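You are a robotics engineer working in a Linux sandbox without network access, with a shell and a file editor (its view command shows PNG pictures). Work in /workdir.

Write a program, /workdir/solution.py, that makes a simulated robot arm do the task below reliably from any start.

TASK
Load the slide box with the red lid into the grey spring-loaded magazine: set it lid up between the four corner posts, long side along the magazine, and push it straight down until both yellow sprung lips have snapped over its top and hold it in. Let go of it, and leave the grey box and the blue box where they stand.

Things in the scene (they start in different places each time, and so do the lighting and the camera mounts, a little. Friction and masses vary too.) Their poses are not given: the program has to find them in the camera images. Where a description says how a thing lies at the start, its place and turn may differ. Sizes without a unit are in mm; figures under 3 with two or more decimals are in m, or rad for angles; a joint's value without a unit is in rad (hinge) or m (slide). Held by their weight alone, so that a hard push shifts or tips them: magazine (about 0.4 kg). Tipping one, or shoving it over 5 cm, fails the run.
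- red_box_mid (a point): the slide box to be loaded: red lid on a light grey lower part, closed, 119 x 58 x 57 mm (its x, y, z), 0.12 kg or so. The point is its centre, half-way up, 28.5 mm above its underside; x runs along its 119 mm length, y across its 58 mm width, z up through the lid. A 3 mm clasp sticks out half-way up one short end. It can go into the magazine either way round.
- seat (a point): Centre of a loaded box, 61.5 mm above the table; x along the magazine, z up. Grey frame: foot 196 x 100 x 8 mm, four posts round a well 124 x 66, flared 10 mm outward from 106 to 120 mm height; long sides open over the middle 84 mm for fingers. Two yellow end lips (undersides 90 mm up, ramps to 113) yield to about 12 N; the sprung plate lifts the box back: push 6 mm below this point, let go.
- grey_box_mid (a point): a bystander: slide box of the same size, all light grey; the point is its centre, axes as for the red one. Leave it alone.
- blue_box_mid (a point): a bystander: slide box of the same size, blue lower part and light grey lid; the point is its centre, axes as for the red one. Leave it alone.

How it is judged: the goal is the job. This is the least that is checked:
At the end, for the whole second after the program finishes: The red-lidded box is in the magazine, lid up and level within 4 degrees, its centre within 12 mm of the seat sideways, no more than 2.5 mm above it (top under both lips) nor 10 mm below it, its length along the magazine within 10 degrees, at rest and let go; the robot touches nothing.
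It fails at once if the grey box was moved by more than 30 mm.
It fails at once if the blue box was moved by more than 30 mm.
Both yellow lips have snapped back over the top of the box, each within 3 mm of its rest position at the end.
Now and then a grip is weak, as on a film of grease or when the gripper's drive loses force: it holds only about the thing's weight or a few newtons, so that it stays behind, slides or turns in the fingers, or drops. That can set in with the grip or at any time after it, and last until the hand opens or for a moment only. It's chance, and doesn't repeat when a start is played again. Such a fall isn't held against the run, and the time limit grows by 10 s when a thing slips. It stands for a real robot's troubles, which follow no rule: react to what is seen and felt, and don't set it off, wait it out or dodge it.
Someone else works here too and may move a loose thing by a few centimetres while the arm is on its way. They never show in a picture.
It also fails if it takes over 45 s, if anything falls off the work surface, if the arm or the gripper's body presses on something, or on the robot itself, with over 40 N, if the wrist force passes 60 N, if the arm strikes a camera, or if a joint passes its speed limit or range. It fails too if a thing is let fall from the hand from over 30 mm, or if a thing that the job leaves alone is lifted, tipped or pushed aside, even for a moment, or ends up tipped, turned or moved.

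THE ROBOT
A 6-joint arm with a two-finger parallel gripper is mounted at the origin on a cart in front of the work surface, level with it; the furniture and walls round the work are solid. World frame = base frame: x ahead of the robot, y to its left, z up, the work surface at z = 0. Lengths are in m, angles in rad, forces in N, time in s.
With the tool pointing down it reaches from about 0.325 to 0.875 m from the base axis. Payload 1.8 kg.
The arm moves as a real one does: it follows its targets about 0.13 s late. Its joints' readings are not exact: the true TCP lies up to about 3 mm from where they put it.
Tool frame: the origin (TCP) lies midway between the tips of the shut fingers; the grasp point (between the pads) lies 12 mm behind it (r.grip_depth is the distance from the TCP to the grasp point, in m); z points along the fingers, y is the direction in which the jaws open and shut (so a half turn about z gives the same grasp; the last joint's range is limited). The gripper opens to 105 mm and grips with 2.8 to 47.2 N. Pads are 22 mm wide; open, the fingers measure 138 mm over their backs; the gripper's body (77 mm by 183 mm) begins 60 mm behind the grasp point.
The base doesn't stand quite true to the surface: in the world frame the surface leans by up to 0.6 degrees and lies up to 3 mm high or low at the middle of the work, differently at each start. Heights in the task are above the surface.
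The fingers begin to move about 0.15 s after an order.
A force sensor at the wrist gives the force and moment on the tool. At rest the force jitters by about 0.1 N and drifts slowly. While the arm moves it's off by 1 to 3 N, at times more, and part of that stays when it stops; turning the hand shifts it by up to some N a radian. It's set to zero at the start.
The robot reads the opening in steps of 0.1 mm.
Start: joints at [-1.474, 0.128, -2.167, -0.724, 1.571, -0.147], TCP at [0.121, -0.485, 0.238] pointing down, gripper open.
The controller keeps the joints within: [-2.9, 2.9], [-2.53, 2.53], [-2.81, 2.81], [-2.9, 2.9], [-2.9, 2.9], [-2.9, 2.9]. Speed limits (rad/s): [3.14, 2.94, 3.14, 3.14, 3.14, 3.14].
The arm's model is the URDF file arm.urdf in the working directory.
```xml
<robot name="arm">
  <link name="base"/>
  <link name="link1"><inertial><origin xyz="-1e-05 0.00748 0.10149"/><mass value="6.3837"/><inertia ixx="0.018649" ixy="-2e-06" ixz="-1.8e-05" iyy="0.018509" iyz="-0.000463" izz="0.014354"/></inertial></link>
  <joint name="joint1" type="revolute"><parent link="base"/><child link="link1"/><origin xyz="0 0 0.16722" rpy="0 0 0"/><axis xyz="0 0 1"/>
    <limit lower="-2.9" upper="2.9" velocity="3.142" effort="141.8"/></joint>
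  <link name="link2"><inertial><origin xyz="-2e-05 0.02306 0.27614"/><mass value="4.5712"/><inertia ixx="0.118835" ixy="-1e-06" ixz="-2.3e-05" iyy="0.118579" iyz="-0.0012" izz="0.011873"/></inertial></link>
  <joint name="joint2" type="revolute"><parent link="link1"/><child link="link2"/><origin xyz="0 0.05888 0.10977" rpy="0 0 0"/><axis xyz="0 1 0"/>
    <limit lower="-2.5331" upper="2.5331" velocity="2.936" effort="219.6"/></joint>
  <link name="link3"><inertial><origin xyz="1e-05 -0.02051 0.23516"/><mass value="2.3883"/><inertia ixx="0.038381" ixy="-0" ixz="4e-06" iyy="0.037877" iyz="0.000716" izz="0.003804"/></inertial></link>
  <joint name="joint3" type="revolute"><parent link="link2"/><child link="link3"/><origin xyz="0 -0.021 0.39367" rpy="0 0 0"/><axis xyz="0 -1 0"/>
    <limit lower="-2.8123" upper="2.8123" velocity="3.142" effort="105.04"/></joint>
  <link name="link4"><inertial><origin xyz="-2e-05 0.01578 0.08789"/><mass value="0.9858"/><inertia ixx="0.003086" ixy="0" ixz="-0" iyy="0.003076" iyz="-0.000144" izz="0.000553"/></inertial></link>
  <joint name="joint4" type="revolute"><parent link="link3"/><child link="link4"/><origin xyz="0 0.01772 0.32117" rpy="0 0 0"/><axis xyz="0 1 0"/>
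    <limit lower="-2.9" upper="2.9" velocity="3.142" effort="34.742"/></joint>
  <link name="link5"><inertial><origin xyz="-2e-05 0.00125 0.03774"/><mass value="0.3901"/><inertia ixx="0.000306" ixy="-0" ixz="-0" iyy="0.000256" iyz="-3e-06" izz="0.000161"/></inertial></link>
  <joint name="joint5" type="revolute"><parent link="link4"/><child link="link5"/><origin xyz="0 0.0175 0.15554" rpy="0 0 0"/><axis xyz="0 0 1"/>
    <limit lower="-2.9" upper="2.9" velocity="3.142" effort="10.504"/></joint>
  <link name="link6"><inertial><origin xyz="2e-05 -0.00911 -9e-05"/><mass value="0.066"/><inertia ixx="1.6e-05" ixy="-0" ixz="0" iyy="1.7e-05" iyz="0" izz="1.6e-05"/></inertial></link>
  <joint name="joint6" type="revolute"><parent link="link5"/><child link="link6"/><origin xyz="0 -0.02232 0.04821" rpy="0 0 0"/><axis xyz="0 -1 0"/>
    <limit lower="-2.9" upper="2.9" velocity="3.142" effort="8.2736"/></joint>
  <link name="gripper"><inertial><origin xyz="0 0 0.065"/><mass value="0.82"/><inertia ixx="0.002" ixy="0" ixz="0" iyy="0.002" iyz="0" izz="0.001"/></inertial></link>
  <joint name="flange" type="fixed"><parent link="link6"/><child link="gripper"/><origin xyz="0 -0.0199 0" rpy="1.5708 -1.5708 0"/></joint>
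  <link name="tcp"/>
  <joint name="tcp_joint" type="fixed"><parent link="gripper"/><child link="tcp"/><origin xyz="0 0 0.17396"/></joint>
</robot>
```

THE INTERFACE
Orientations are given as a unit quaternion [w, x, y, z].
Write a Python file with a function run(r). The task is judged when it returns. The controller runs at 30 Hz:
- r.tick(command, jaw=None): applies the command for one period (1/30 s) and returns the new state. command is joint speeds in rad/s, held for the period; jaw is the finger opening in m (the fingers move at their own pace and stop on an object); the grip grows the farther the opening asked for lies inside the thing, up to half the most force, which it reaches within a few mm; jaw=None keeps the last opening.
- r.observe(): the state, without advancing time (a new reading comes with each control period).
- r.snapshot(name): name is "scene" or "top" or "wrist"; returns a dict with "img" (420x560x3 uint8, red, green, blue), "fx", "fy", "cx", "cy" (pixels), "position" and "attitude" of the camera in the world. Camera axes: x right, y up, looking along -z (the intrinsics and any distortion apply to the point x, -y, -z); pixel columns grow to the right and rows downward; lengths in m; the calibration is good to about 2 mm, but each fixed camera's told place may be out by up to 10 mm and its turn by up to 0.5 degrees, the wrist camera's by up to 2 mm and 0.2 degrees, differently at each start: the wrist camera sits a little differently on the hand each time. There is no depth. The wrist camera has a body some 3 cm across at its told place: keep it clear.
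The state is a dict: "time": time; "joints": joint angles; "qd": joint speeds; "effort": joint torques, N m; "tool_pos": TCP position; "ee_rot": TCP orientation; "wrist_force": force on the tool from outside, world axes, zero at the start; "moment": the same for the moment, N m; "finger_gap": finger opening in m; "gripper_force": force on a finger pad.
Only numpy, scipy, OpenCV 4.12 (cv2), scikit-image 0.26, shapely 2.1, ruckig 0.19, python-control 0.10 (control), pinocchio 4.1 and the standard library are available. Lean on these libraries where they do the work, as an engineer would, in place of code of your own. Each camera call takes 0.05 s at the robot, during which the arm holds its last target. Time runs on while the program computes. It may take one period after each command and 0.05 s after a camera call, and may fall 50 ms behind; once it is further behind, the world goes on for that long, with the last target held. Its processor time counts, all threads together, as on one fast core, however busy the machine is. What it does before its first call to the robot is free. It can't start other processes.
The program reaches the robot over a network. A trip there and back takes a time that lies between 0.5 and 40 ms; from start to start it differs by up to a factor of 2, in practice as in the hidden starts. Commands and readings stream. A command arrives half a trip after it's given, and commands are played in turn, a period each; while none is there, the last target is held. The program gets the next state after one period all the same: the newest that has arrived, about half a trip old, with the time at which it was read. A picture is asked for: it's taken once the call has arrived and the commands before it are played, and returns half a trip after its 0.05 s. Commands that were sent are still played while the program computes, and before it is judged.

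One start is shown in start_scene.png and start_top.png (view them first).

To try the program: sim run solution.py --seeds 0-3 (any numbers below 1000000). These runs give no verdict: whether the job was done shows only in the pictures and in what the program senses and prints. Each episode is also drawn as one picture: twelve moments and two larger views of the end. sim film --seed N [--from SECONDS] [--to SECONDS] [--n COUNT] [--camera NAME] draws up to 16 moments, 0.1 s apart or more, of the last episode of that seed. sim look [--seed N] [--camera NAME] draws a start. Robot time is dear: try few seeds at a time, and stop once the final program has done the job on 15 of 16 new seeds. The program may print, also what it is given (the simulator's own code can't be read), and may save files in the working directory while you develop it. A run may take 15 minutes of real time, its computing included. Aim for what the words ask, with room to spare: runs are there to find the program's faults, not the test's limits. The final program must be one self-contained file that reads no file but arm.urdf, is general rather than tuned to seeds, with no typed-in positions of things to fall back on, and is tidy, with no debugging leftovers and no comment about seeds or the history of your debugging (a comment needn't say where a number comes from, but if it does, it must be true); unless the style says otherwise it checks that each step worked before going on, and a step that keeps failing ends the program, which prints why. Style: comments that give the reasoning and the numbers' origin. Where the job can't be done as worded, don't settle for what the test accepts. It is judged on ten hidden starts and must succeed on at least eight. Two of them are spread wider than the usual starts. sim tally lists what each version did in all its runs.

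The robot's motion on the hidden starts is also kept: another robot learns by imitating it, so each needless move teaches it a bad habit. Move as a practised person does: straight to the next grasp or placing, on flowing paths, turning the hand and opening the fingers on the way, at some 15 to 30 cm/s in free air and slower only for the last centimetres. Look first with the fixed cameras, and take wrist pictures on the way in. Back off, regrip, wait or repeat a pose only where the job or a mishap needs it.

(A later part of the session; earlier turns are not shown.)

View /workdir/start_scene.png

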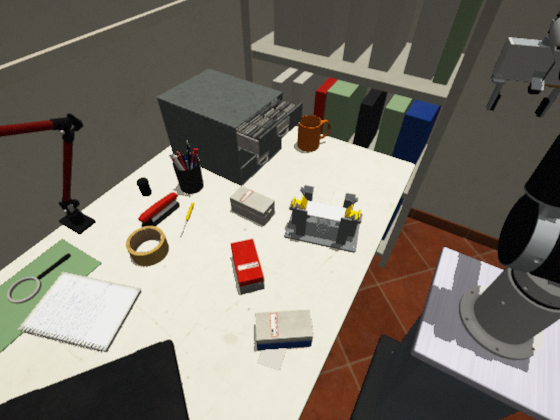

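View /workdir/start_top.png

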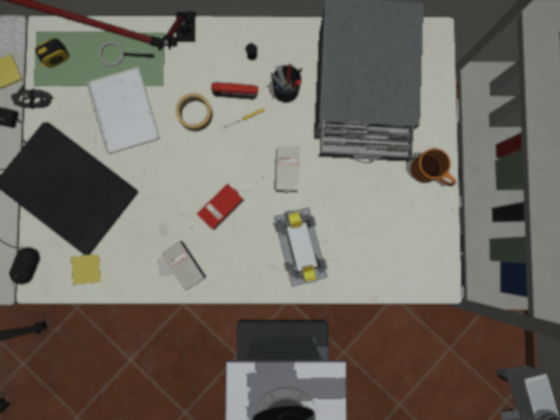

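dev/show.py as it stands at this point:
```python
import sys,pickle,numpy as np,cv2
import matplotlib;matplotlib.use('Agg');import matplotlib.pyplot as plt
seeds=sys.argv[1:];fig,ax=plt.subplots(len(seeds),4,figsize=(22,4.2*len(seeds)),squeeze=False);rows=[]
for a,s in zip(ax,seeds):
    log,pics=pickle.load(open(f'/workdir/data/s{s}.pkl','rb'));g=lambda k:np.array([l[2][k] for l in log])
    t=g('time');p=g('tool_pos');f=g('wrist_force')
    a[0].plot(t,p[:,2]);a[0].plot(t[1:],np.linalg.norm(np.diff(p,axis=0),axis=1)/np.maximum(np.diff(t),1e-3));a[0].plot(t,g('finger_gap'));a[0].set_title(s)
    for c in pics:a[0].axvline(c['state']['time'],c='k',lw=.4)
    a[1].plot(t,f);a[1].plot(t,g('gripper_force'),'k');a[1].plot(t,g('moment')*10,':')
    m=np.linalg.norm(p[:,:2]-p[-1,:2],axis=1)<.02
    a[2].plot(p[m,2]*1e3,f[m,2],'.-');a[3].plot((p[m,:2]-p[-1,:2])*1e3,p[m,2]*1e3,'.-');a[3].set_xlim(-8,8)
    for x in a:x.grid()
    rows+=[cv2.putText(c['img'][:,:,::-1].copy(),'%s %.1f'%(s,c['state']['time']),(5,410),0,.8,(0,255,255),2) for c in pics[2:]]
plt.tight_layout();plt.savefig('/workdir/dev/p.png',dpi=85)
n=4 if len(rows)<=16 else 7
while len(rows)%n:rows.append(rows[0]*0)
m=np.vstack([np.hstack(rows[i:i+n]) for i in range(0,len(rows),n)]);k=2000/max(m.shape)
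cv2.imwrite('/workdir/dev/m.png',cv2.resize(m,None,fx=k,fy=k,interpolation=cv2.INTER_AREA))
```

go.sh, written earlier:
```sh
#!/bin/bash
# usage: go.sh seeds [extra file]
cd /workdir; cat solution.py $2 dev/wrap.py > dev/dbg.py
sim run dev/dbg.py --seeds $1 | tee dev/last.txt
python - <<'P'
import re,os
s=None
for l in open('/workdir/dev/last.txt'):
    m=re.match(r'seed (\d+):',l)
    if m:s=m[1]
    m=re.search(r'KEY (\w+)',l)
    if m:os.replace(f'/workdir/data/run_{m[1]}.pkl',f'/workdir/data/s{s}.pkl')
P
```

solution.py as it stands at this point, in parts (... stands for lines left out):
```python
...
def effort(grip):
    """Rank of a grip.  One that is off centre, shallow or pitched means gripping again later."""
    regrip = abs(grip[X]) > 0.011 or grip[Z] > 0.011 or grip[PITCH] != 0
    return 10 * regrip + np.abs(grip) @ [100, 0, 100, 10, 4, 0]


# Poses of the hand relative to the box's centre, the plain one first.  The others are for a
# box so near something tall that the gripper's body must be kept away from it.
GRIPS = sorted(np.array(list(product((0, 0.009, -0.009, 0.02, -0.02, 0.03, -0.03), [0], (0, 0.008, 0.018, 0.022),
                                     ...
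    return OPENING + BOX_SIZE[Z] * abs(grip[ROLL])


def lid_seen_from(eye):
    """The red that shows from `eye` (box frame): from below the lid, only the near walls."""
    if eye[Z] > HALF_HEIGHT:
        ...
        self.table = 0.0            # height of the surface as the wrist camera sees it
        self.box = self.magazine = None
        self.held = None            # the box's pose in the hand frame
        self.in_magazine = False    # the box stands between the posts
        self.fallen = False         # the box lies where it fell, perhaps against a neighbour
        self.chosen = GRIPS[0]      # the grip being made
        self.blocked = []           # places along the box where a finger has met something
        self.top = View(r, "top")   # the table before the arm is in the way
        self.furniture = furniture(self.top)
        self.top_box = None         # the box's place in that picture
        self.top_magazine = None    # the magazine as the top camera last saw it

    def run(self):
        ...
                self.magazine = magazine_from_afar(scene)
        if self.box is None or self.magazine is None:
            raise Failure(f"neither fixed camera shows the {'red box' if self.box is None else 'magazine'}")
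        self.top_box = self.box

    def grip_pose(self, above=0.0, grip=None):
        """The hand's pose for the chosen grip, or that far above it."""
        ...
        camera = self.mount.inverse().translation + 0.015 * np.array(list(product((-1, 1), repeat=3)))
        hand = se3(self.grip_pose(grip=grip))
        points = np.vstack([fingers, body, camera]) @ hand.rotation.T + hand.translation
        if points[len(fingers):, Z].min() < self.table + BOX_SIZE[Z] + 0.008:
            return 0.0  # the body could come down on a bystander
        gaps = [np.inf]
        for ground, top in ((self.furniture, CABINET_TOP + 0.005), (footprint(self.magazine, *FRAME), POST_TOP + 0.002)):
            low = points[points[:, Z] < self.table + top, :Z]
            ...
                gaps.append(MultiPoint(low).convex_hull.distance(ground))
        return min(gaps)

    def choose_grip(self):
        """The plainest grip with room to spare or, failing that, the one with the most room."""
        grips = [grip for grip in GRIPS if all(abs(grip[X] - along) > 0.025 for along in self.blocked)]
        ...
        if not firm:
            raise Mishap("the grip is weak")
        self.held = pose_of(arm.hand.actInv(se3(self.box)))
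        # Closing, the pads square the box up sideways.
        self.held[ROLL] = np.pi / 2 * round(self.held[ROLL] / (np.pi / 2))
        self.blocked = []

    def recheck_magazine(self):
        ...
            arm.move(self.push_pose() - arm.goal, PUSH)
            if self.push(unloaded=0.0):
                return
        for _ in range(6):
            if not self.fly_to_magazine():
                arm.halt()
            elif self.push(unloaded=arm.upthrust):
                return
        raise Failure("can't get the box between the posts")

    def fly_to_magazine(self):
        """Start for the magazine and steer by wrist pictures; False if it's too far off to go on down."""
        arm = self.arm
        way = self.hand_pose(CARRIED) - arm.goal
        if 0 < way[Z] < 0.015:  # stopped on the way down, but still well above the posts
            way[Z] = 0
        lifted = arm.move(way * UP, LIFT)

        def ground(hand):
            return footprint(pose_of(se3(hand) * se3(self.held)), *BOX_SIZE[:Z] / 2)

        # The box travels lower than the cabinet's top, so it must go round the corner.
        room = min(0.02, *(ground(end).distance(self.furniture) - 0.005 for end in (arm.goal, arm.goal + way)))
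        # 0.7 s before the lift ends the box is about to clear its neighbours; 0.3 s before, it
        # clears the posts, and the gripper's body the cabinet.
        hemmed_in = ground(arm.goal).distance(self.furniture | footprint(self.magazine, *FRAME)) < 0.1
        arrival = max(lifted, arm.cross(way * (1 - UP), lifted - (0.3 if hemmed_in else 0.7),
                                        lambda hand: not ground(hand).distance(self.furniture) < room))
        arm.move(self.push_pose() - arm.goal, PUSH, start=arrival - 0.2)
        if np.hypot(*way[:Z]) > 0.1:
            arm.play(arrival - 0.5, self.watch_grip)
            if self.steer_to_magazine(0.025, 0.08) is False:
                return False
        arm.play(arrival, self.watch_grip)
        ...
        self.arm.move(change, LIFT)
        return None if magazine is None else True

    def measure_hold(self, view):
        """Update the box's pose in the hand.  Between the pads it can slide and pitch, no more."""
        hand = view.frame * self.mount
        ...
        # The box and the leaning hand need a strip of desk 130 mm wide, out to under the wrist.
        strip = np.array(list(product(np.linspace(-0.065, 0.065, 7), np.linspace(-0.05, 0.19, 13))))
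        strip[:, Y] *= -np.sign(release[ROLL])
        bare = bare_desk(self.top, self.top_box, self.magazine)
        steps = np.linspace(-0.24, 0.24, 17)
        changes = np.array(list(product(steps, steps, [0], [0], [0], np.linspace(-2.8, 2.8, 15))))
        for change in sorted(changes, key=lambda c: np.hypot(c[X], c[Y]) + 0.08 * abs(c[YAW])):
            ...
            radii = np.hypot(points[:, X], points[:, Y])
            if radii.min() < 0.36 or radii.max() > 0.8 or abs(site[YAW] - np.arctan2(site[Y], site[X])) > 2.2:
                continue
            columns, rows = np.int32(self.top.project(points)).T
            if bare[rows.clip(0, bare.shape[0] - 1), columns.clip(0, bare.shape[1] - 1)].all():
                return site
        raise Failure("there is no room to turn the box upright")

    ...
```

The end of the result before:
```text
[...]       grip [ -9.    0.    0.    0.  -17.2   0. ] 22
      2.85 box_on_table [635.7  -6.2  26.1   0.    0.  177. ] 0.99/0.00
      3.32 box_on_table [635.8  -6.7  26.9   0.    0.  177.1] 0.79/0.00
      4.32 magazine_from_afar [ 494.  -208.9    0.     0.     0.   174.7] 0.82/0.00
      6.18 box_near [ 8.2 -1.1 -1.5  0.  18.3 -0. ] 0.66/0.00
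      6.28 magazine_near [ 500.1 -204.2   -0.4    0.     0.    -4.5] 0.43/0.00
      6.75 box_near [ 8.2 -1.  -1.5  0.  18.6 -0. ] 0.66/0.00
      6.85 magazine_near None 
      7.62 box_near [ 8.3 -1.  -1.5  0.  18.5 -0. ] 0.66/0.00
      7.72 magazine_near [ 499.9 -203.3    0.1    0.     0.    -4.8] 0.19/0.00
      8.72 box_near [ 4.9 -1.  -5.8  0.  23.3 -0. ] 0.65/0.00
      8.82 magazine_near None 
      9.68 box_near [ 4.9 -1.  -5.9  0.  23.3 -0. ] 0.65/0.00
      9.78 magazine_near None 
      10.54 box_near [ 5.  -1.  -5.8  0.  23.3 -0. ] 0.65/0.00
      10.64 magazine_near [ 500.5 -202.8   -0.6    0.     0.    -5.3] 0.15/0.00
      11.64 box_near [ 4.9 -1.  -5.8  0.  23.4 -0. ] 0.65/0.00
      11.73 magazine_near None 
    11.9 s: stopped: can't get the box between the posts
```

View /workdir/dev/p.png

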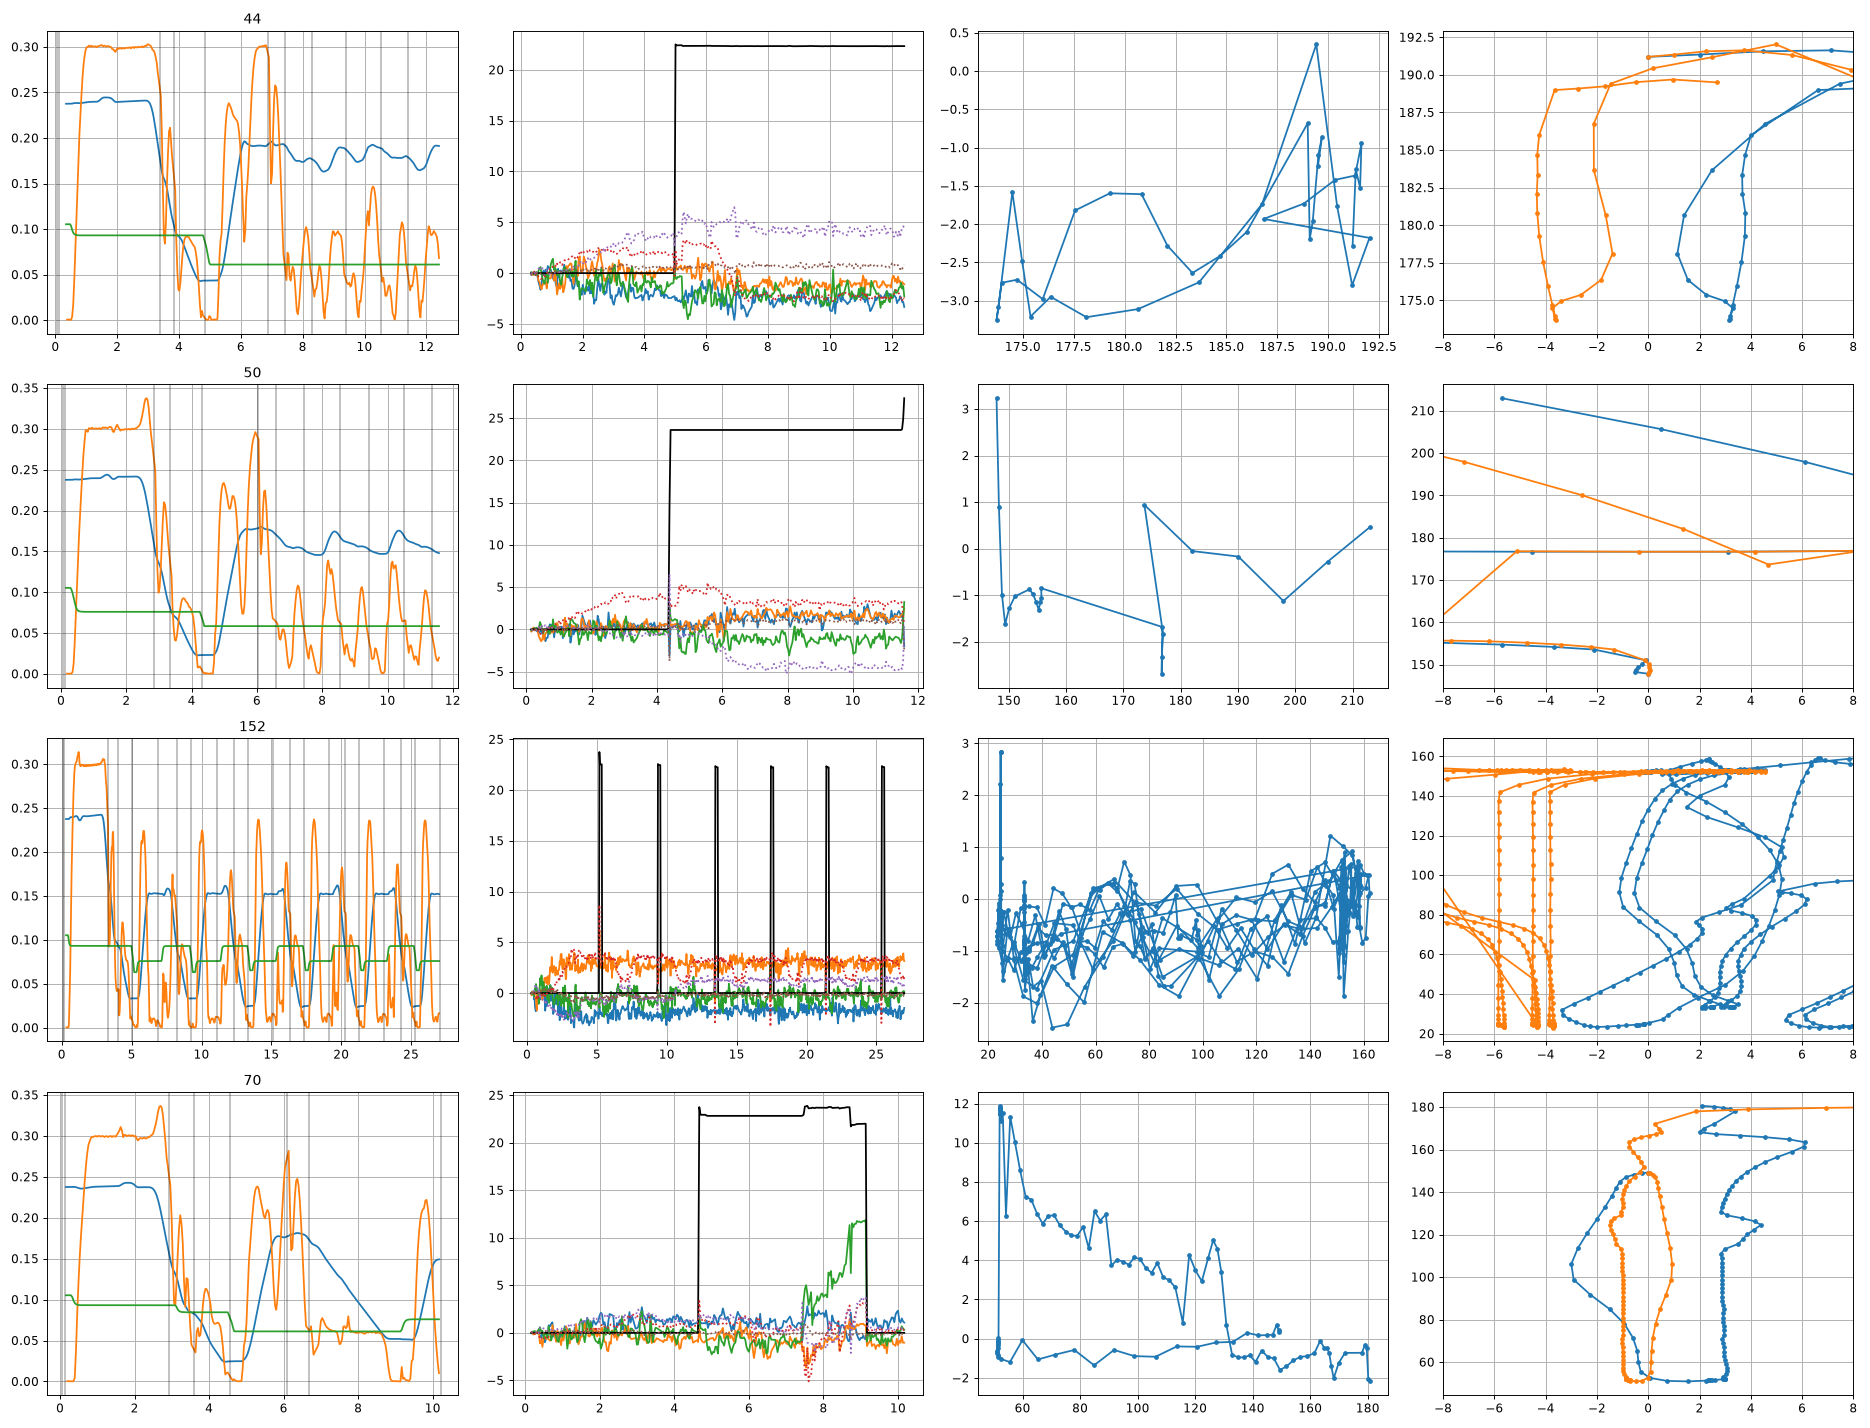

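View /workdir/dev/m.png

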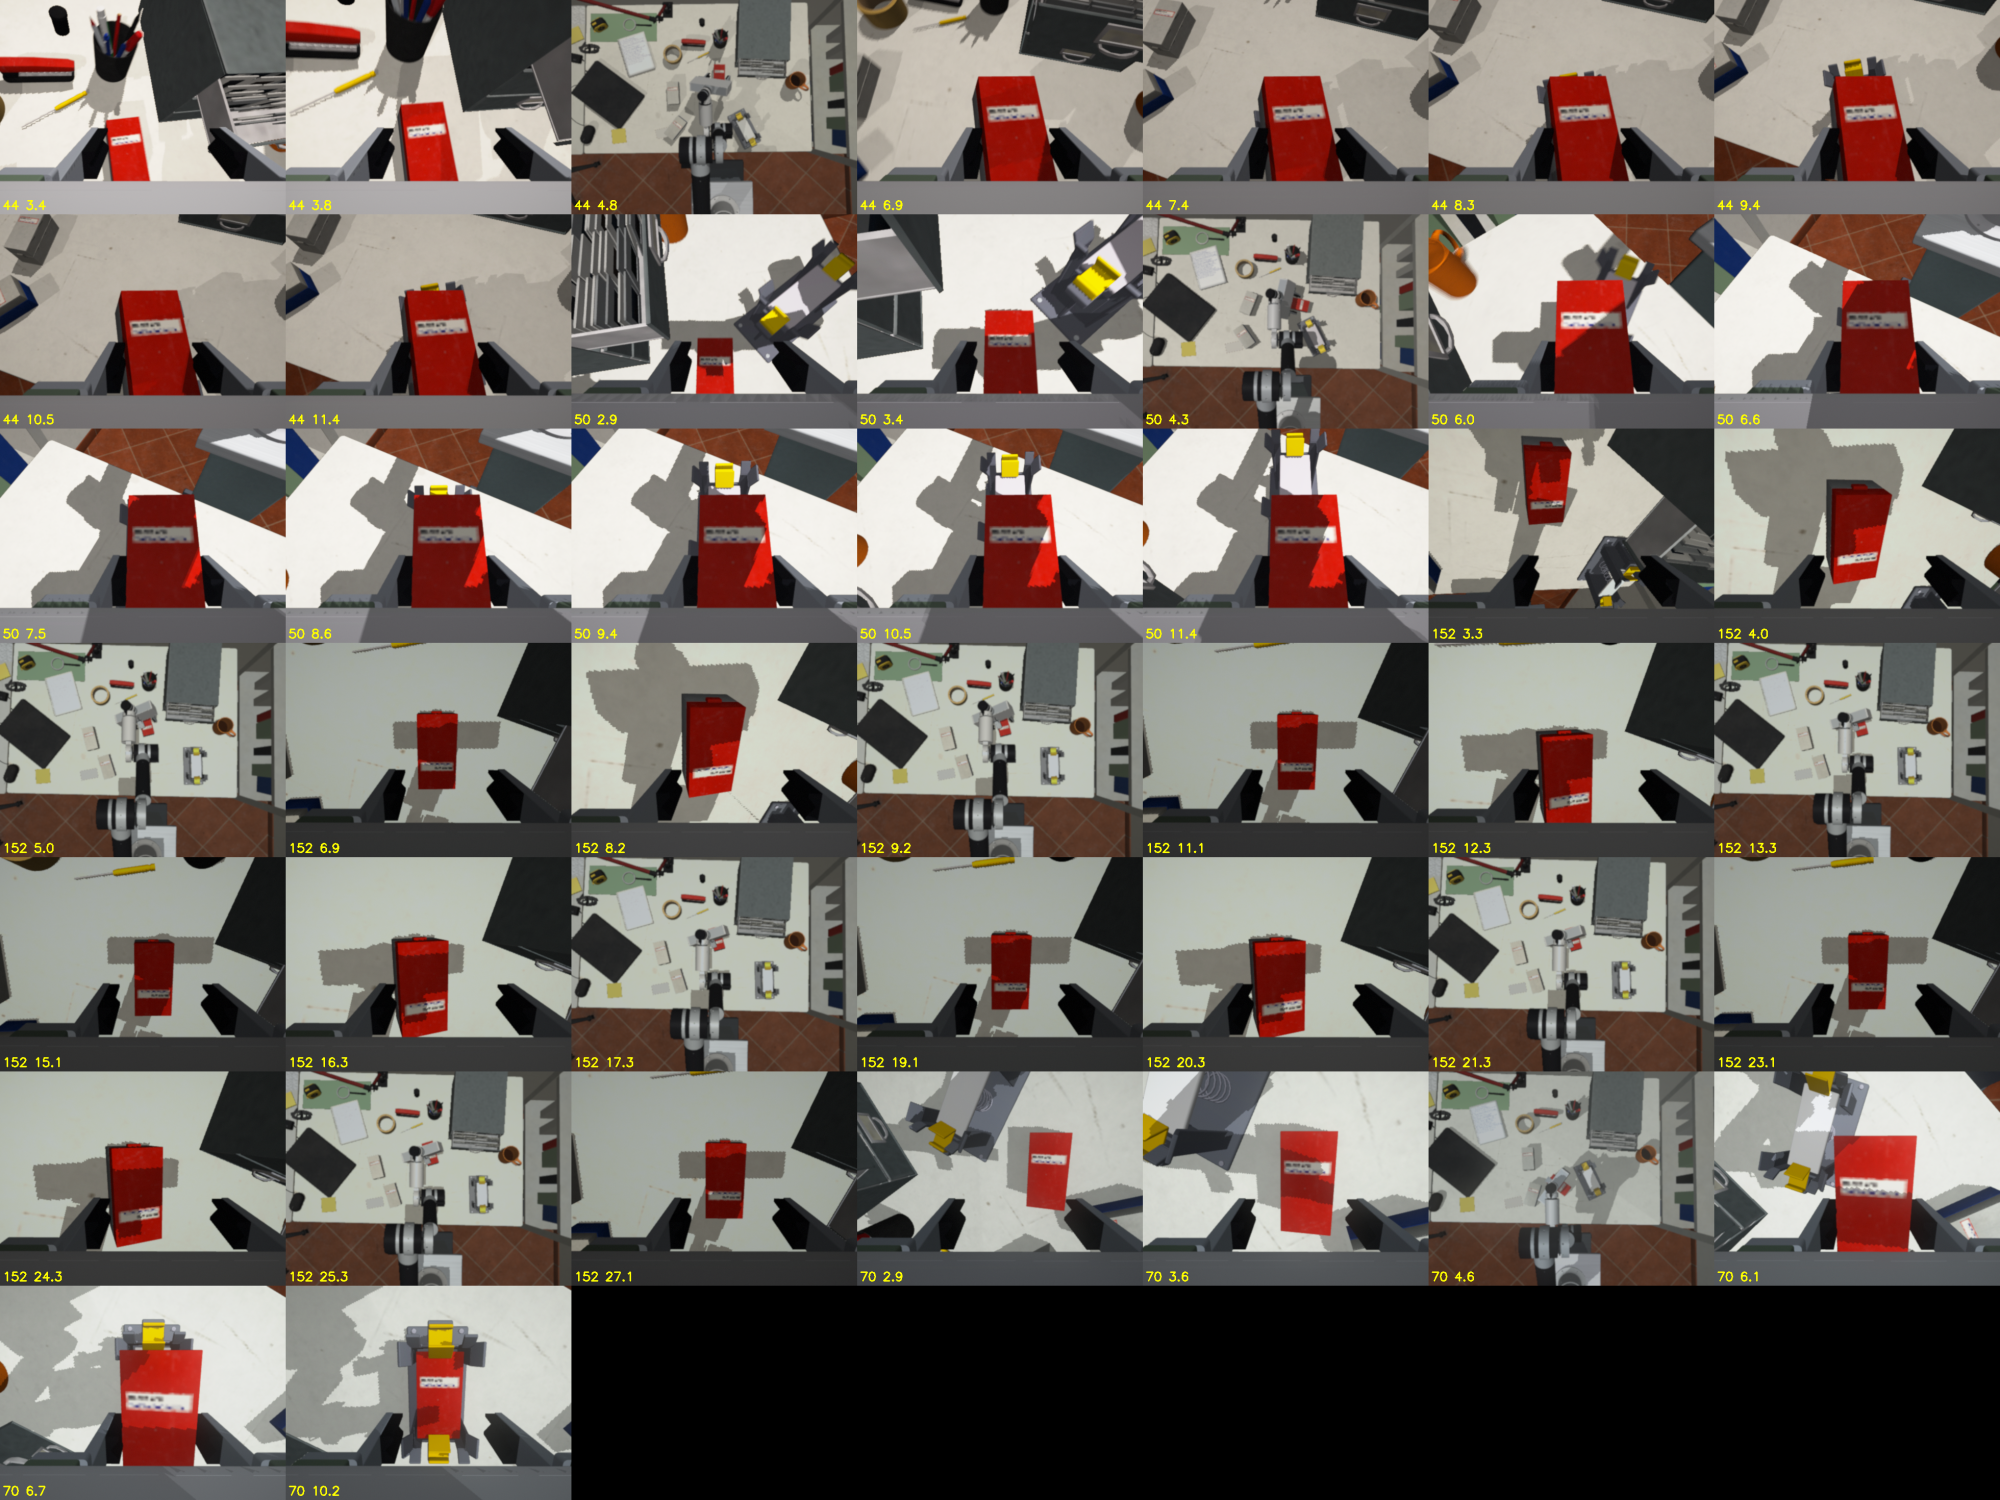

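```bash
cd /workdir; python - <<'E'
s=open('solution.py').read()
def rep(a,b):
    global s
    assert s.count(a)==1,a
    s=s.replace(a,b)
def between(a,b,new):
    global s
    i=s.index(a);j=s.index(b,i);s=s[:i]+new+s[j:]
rep("np.abs(grip) @ [100, 0, 100, 10, 4, 0]","np.abs(grip) @ [100, 150, 100, 0, 4, 0]")
between("# Poses of the hand relative","def lid_seen_from",'''# Poses of the hand relative to the box's centre, the plain one first.  The others keep the
# gripper's body away from something tall: along the box, to one side (the closing fingers
# slide the box over), higher up, or leaning about the jaws' axis.
GRIPS = sorted(np.array(list(product((0, 0.009, -0.009, 0.03, -0.03), (0, 0.007, -0.007, 0.0145, -0.0145),
                                     (0, 0.008, 0.018, 0.022), [0], (0, 0.3, -0.3, 0.55, -0.55), [0]))), key=effort)


def opening_for(grip):
    return OPENING + 2 * abs(grip[Y])  # at most the full 105 mm


''')
rep('''        # Closing, the pads square the box up sideways.
        self.held[ROLL] = np.pi / 2 * round(self.held[ROLL] / (np.pi / 2))
''','''        self.held[Y] = 0  # the fingers have centred it
''')
rep('''        if points[len(fingers):, Z].min() < self.table + BOX_SIZE[Z] + 0.008:
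            return 0.0  # the body could come down on a bystander
''','''        # The starts leave room for the plain opening; a finger farther out may meet a bystander.
        if grip[Y] and not self.over_bare_desk(points[:len(fingers)][fingers[:, Y] * grip[Y] > 0]):
            return 0.0
''')
rep('''    def choose_grip(self):''','''    def over_bare_desk(self, points):
        columns, rows = np.int32(self.top.project(points * [1, 1, 0])).T
        height, width = self.bare.shape
        return self.bare[rows.clip(0, height - 1), columns.clip(0, width - 1)].all()

    def choose_grip(self):''')
rep('''        bare = bare_desk(self.top, self.top_box, self.magazine)
''','')
between("            columns, rows = np.int32(self.top.project(points)).T","                return site",'''            if self.over_bare_desk(points):
''')
rep('''        self.top_box = self.box
''','''        self.bare = bare_desk(self.top, self.box, self.magazine)
''')
rep('''        self.top_box = None         # the box's place in that picture
''','''        self.bare = None            # mask of the free desk in that picture
''')
rep('''        self.in_magazine = False    #''','''        self.magazine_seen = False  # by the wrist camera, with the box in the hand
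        self.in_magazine = False    #''')
between("        for _ in range(6):\n            if not self.fly_to_magazine","    def fly_to_magazine",'''        self.magazine_seen = False
        for _ in range(5):
            if not self.fly_to_magazine():
                arm.halt()
            elif not self.magazine_seen:
                arm.halt()
                self.peek()
            elif self.push(unloaded=arm.upthrust):
                return
            else:
                self.magazine_seen = False
        raise Failure("can't get the box between the posts")

''')
rep('''        if 0 < way[Z] < 0.015:  # stopped on the way down, but still well above the posts
            way[Z] = 0
''','')
between("            if self.steer_to_magazine(0.025","    def measure_hold",'''            if not self.steer_to_magazine(0.025, 0.08):
                return False
        arm.play(arrival, self.watch_grip)
        return self.steer_to_magazine(0.014, 0.06)  # what can be made up before the flares

    def steer_to_magazine(self, distance, angle):
        """Look, and bend the path; False if that would take more than the given change."""
        self.sight_magazine()
        change = self.push_pose() - self.arm.goal
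        if not small(change, distance, angle):
            return False
        self.arm.move(change, LIFT)
        return True

    def sight_magazine(self):
        # Box and lip are measured in one picture, so the camera's mounting error cancels.
        view = View(self.r, "wrist")
        self.measure_hold(view)
        self.arm.step()  # keep the commands flowing between the two fits
        magazine = magazine_near(view, self.magazine, view.frame * self.mount * se3(self.held))
        if magazine is not None:
            self.magazine, self.magazine_seen = magazine, True

    def peek(self):
        """The box has hidden both lips all the way in: look from beside the magazine."""
        arm = self.arm
        aside = np.r_[0.085 * se3(self.magazine).rotation[:, Y], 0, 0, 0]
        pose = max((self.hand_pose(CARRIED) + side * aside for side in (1, -1)),
                   key=lambda hand: self.box_ground(hand).distance(self.furniture))
        arm.play(arm.move(pose - arm.goal, LIFT), self.watch_grip)
        self.sight_magazine()
        if not self.magazine_seen:
            raise Failure("the magazine isn't where it was")

    def box_ground(self, hand):
        """The ground under the held box with the hand at that pose."""
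        return footprint(pose_of(se3(hand) * se3(self.held)), *BOX_SIZE[:Z] / 2)

''')
between("\n        def ground(hand):","        arm.move(self.push_pose() - arm.goal, PUSH, start",'''        # The box travels lower than the cabinet's top, so it must go round the corner.
        ground = self.box_ground
        room = min(0.02, *(ground(end).distance(self.furniture) - 0.005 for end in (arm.goal, arm.goal + way)))
        # 0.7 s before the lift ends the box is about to clear its neighbours; 0.3 s before, it
        # clears the posts, and the gripper's body the cabinet.
        hemmed_in = ground(arm.goal).distance(self.furniture | footprint(self.magazine, *FRAME)) < 0.1
        arrival = max(lifted, arm.cross(way * (1 - UP), lifted - (0.3 if hemmed_in else 0.7),
                                        lambda hand: not ground(hand).distance(self.furniture) < room))
''')
open('solution.py','w').write(s)
E
OMP_NUM_THREADS=1 python dev/t7.py
for s in 44 50 152 70 36; do dev/go.sh $s | grep -v -e KEY -e drawn -e '^1 run' -e printed; done; python dev/show.py 44 50 152 36
```

View /workdir/dev/p.png

```text
0 [ 545.9  331.    28.5    0.     0.  -107.4] [0. 0. 0. 0. 0. 0.] clear 289 bows 0.04 0.00  times 53 1 3
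1 [445.9 351.3  28.5   0.    0.   -8.6] [0. 0. 0. 0. 0. 0.] clear 303 bows 0.09 0.00  times 46 1 3
3 [712.2  45.5  28.5   0.    0.  -92.3] [0. 0. 0. 0. 0. 0.] clear 33 bows 0.00 0.04  times 47 1 6
36 [646.6  -1.8  28.5   0.    0.   -3.4] [ -9.    0.    0.    0.  -17.2   0. ] clear 23 bows 0.00 0.04  times 39 12 5
44 [707.5   9.2  28.5   0.    0.   -2.6] [-30.   14.5   0.    0.  -31.5   0. ] clear 9 bows 0.00 0.01  times 47 213 4
50 [ 640.1  -31.8   28.5    0.     0.  -102.8] [ -9.    0.    0.    0.  -31.5   0. ] clear 24 bows 0.00 0.00  times 29 16 2
55 [586.8 -23.9  28.5   0.    0.   23.8] [0. 7. 0. 0. 0. 0.] clear 17 bows 0.00 0.00  times 33 2 2
60 [ 605.9  -12.7   28.5    0.     0.  -147.1] [ 0.   0.   0.   0.  31.5  0. ] clear 21 bows 0.00 0.00  times 31 10 2
70 [ 545.9   57.6   28.5    0.     0.  -126.4] [ -9.    0.    0.    0.  -17.2   0. ] clear 19 bows 0.00 0.00  times 37 9 3
77 [548.6  60.9  28.5   0.    0.   15.3] [ 0.   0.   0.   0.  31.5  0. ] clear 22 bows 0.00 0.00  times 39 13 3
111 furniture [ 0.7 -0.3  0.8 -0.1]
135 [ 540.6   43.    28.5    0.     0.  -144.4] [  0.  -14.5   0.    0.    0.    0. ] clear 22 bows 0.00 0.00  times 46 7 4
139 [652.3  60.   28.5   0.    0.  -34. ] [ 0.  14.5  0.   0.   0.   0. ] clear 20 bows 0.00 0.00  times 43 7 3
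141 [689.3  32.8  28.5   0.    0.   39.1] [9. 7. 0. 0. 0. 0.] clear 19 bows 0.00 0.00  times 47 5 3
151 furniture [ 0.7 -0.3  0.8 -0.1]
152 there is no room for the hand at the box
seed 44: ran (8.87 s, 0.13 s of it while the program computed)
  peaks (forces smoothed over 0.04 s; joint_speed as a share of its limit): {'wrist_N': 4.07, 'joint_speed': 0.41}
      0.00 box_on_table [709.3  10.1  28.5   0.    0.  178.5] 0.89/0.00
      0.00 magazine_from_afar [ 435.1 -118.     0.     0.     0.  -153.1] 0.75/0.00
      grip [-30.   14.5   0.    0.  -31.5   0. ] 6
      3.23 box_on_table [699.6  11.1  23.6   0.    0.  178.7] 0.93/0.00
      3.69 box_on_table [698.7  10.1  24.5   0.    0.  178.7] 0.80/0.00
      4.66 magazine_from_afar [ 435. -118.    0.    0.    0. -153.] 0.68/0.00
      6.79 box_near [ 30.1   2.2 -18.   -0.1  38.9  -0.1] 0.74/0.00
      6.89 magazine_near None 
    7.6 s: stopped: the way leads out of the joints' range
seed 50: ran (17.06 s)
  peaks (forces smoothed over 0.04 s; joint_speed as a share of its limit): {'wrist_N': 11.21, 'joint_speed': 0.48}
      0.00 box_on_table [624.5 -38.3  28.5   0.    0.   78. ] 0.88/0.00
      0.00 magazine_from_afar [ 462.1 -125.8    0.     0.     0.  -152.9] 0.79/0.00
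      grip [  0.    0.    0.    0.  -31.5   0. ] 16
      2.78 box_on_table [632.9 -28.8  21.7   0.    0.   78.3] 0.54/0.00
      3.28 box_on_table [633.5 -29.8  23.    0.    0.   78.2] 0.61/0.00
      4.25 magazine_from_afar [ 461.8 -125.8    0.     0.     0.  -153. ] 0.79/0.00
      5.95 box_near [ 1.5 -1.   1.3 -0.1 32.8 -0. ] 0.60/0.00
      6.05 magazine_near [ 462.6 -119.5   -8.1    0.     0.  -153. ] 0.39/0.00
      6.52 box_near [ 1.2 -0.9  1.5 -0.1 32.9 -0. ] 0.60/0.00
      6.62 magazine_near None 
    7.7 s: the box sat badly in the hand, so it is set in to be gripped afresh
      9.35 box_near [ 463.1 -120.2  125.    -1.1  -14.2 -152.7] 0.71/0.00
      12.05 box_near [ 0.8 -1.3  0.2 -0.  -0.   0. ] 0.57/0.00
      12.05 box_near [ 0.8 -1.3  0.2 -0.  -0.   0. ] 0.57/0.00
      12.15 magazine_near [ 466.1 -118.2   -3.3    0.     0.  -151.7] 0.32/0.00
      15.68 box_near [ 466.5 -118.2   58.5   -0.9   -1.2 -151.9] 0.81/0.00
      15.68 lip_spread 0.5 0.46/0.00 0.96/0.00
    15.7 s: the box is loaded: level at the seat, both lips over it
seed 152: ran (1.57 s, 0.13 s of it while the program computed)
  peaks (forces smoothed over 0.04 s; joint_speed as a share of its limit): {'wrist_N': 0.01, 'joint_speed': 0.0}
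      0.00 box_on_table [664.   -5.8  28.5   0.    0.   15.5] 0.83/0.00
      0.00 magazine_from_afar [ 450.  -238.5    0.     0.     0.  -177.7] 0.82/0.00
    0.0 s: stopped: there is no room for the hand at the box
seed 70: ran (11.94 s)
  peaks (forces smoothed over 0.04 s; joint_speed as a share of its limit): {'wrist_N': 9.81, 'joint_speed': 0.42}; upsets: ['red_box was moved 34 mm at 2.7 s']
      0.00 box_on_table [537.1  69.3  28.5   0.    0.   54. ] 0.71/0.00
      0.00 magazine_from_afar [ 533.2  -87.7    0.     0.     0.  -153.7] 0.68/0.00
      grip [ -9.    0.    0.    0.  -17.2   0. ] 22
      2.89 box_on_table [501.2  64.   23.8   0.    0.   54.1] 0.99/0.00
      grip [  0.  -14.5   0.    0.    0.    0. ] 18
      3.69 box_on_table [502.1  63.2  25.1   0.    0.   54.2] 0.93/0.00
      4.70 magazine_from_afar [ 532.8  -87.8    0.     0.     0.  -153.9] 0.66/0.00
      6.40 box_near [-1.3  1.3  1.1  0.   1.1  0. ] 0.56/0.00
      6.40 box_near [-1.1  1.4  0.6  0.   0.   0. ] 0.57/0.00
      6.50 magazine_near [ 532.2  -95.7   -4.     0.     0.  -153.3] 0.83/0.00
      6.97 box_near [-1.1  1.3  1.1  0.   0.9  0. ] 0.56/0.00
      6.97 box_near [-1.   1.3  0.7  0.   0.   0. ] 0.57/0.00
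      7.07 magazine_near [ 532.   -96.5   -3.7    0.     0.  -153.4] 0.35/0.00
      10.57 box_near [ 532.1  -96.4   57.3   -1.    -0.7 -153.6] 0.81/0.00
      10.57 lip_spread 0.3 0.45/0.00 0.95/0.00
    10.6 s: the box is loaded: level at the seat, both lips over it
seed 36: ran (21.61 s)
  peaks (forces smoothed over 0.04 s; joint_speed as a share of its limit): {'wrist_N': 9.28, 'joint_speed': 0.49}
      0.00 box_on_table [631.7 -10.5  28.5   0.    0.  177.1] 0.88/0.00
      0.00 magazine_from_afar [ 494.  -208.9    0.     0.     0.   174.7] 0.82/0.00
      grip [ -9.    0.    0.    0.  -17.2   0. ] 22
      2.85 box_on_table [635.7  -6.2  26.1   0.    0.  177. ] 0.99/0.00
      3.32 box_on_table [635.8  -6.7  26.9   0.    0.  177.1] 0.79/0.00
      4.32 magazine_from_afar [ 494.  -208.9    0.     0.     0.   174.7] 0.82/0.00
    5.2 s: the box slipped out of the fingers
      6.75 box_anyhow [635.2  -7.5  26.8   0.    0.  177.4] 0.94/0.00
      grip [ -9.    0.    0.    0.  -17.2   0. ] 19
      7.92 box_on_table [635.8  -8.1  26.9   0.    0.  177.6] 0.77/0.00
      8.92 magazine_from_afar [ 494.  -208.9    0.     0.     0.   174.7] 0.82/0.00
      10.78 box_near [ 8.2 -1.  -1.5 -0.  18.7  0. ] 0.66/0.00
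      10.88 magazine_near [ 500.1 -204.1   -0.4    0.     0.    -4.6] 0.43/0.00
      11.35 box_near [ 8.2 -1.  -1.5 -0.  18.9  0. ] 0.66/0.00
      11.44 magazine_near None 
    12.5 s: the box sat badly in the hand, so it is set in to be gripped afresh
      14.04 box_near [ 501.7 -204.9  131.1    0.4   -9.9   -5.1] 0.75/0.00
      16.64 box_near [-0.7 -1.1  0.3  0.   0.6  0. ] 0.57/0.00
      16.64 box_near [-0.6 -1.1 -0.   0.   0.   0. ] 0.57/0.00
      16.73 magazine_near [ 501.1 -203.5    1.7    0.     0.    -4.7] 0.37/0.00
      20.23 box_near [ 502.6 -203.6   61.5   -0.4   -0.1   -4.7] 0.81/0.00
      20.23 lip_spread -0.3 0.50/0.00 0.94/0.00
    20.2 s: the box is loaded: level at the seat, both lips over it
Traceback (most recent call last):
  File "/workdir/dev/show.py", line 7, in <module>
    a[0].plot(t,p[:,2]);a[0].plot(t[1:],np.linalg.norm(np.diff(p,axis=0),axis=1)/np.maximum(np.diff(t),1e-3));a[0].plot(t,g('finger_gap'));a[0].set_title(s)
                ~^^^^^
IndexError: too many indices for array: array is 1-dimensional, but 2 were indexed
```

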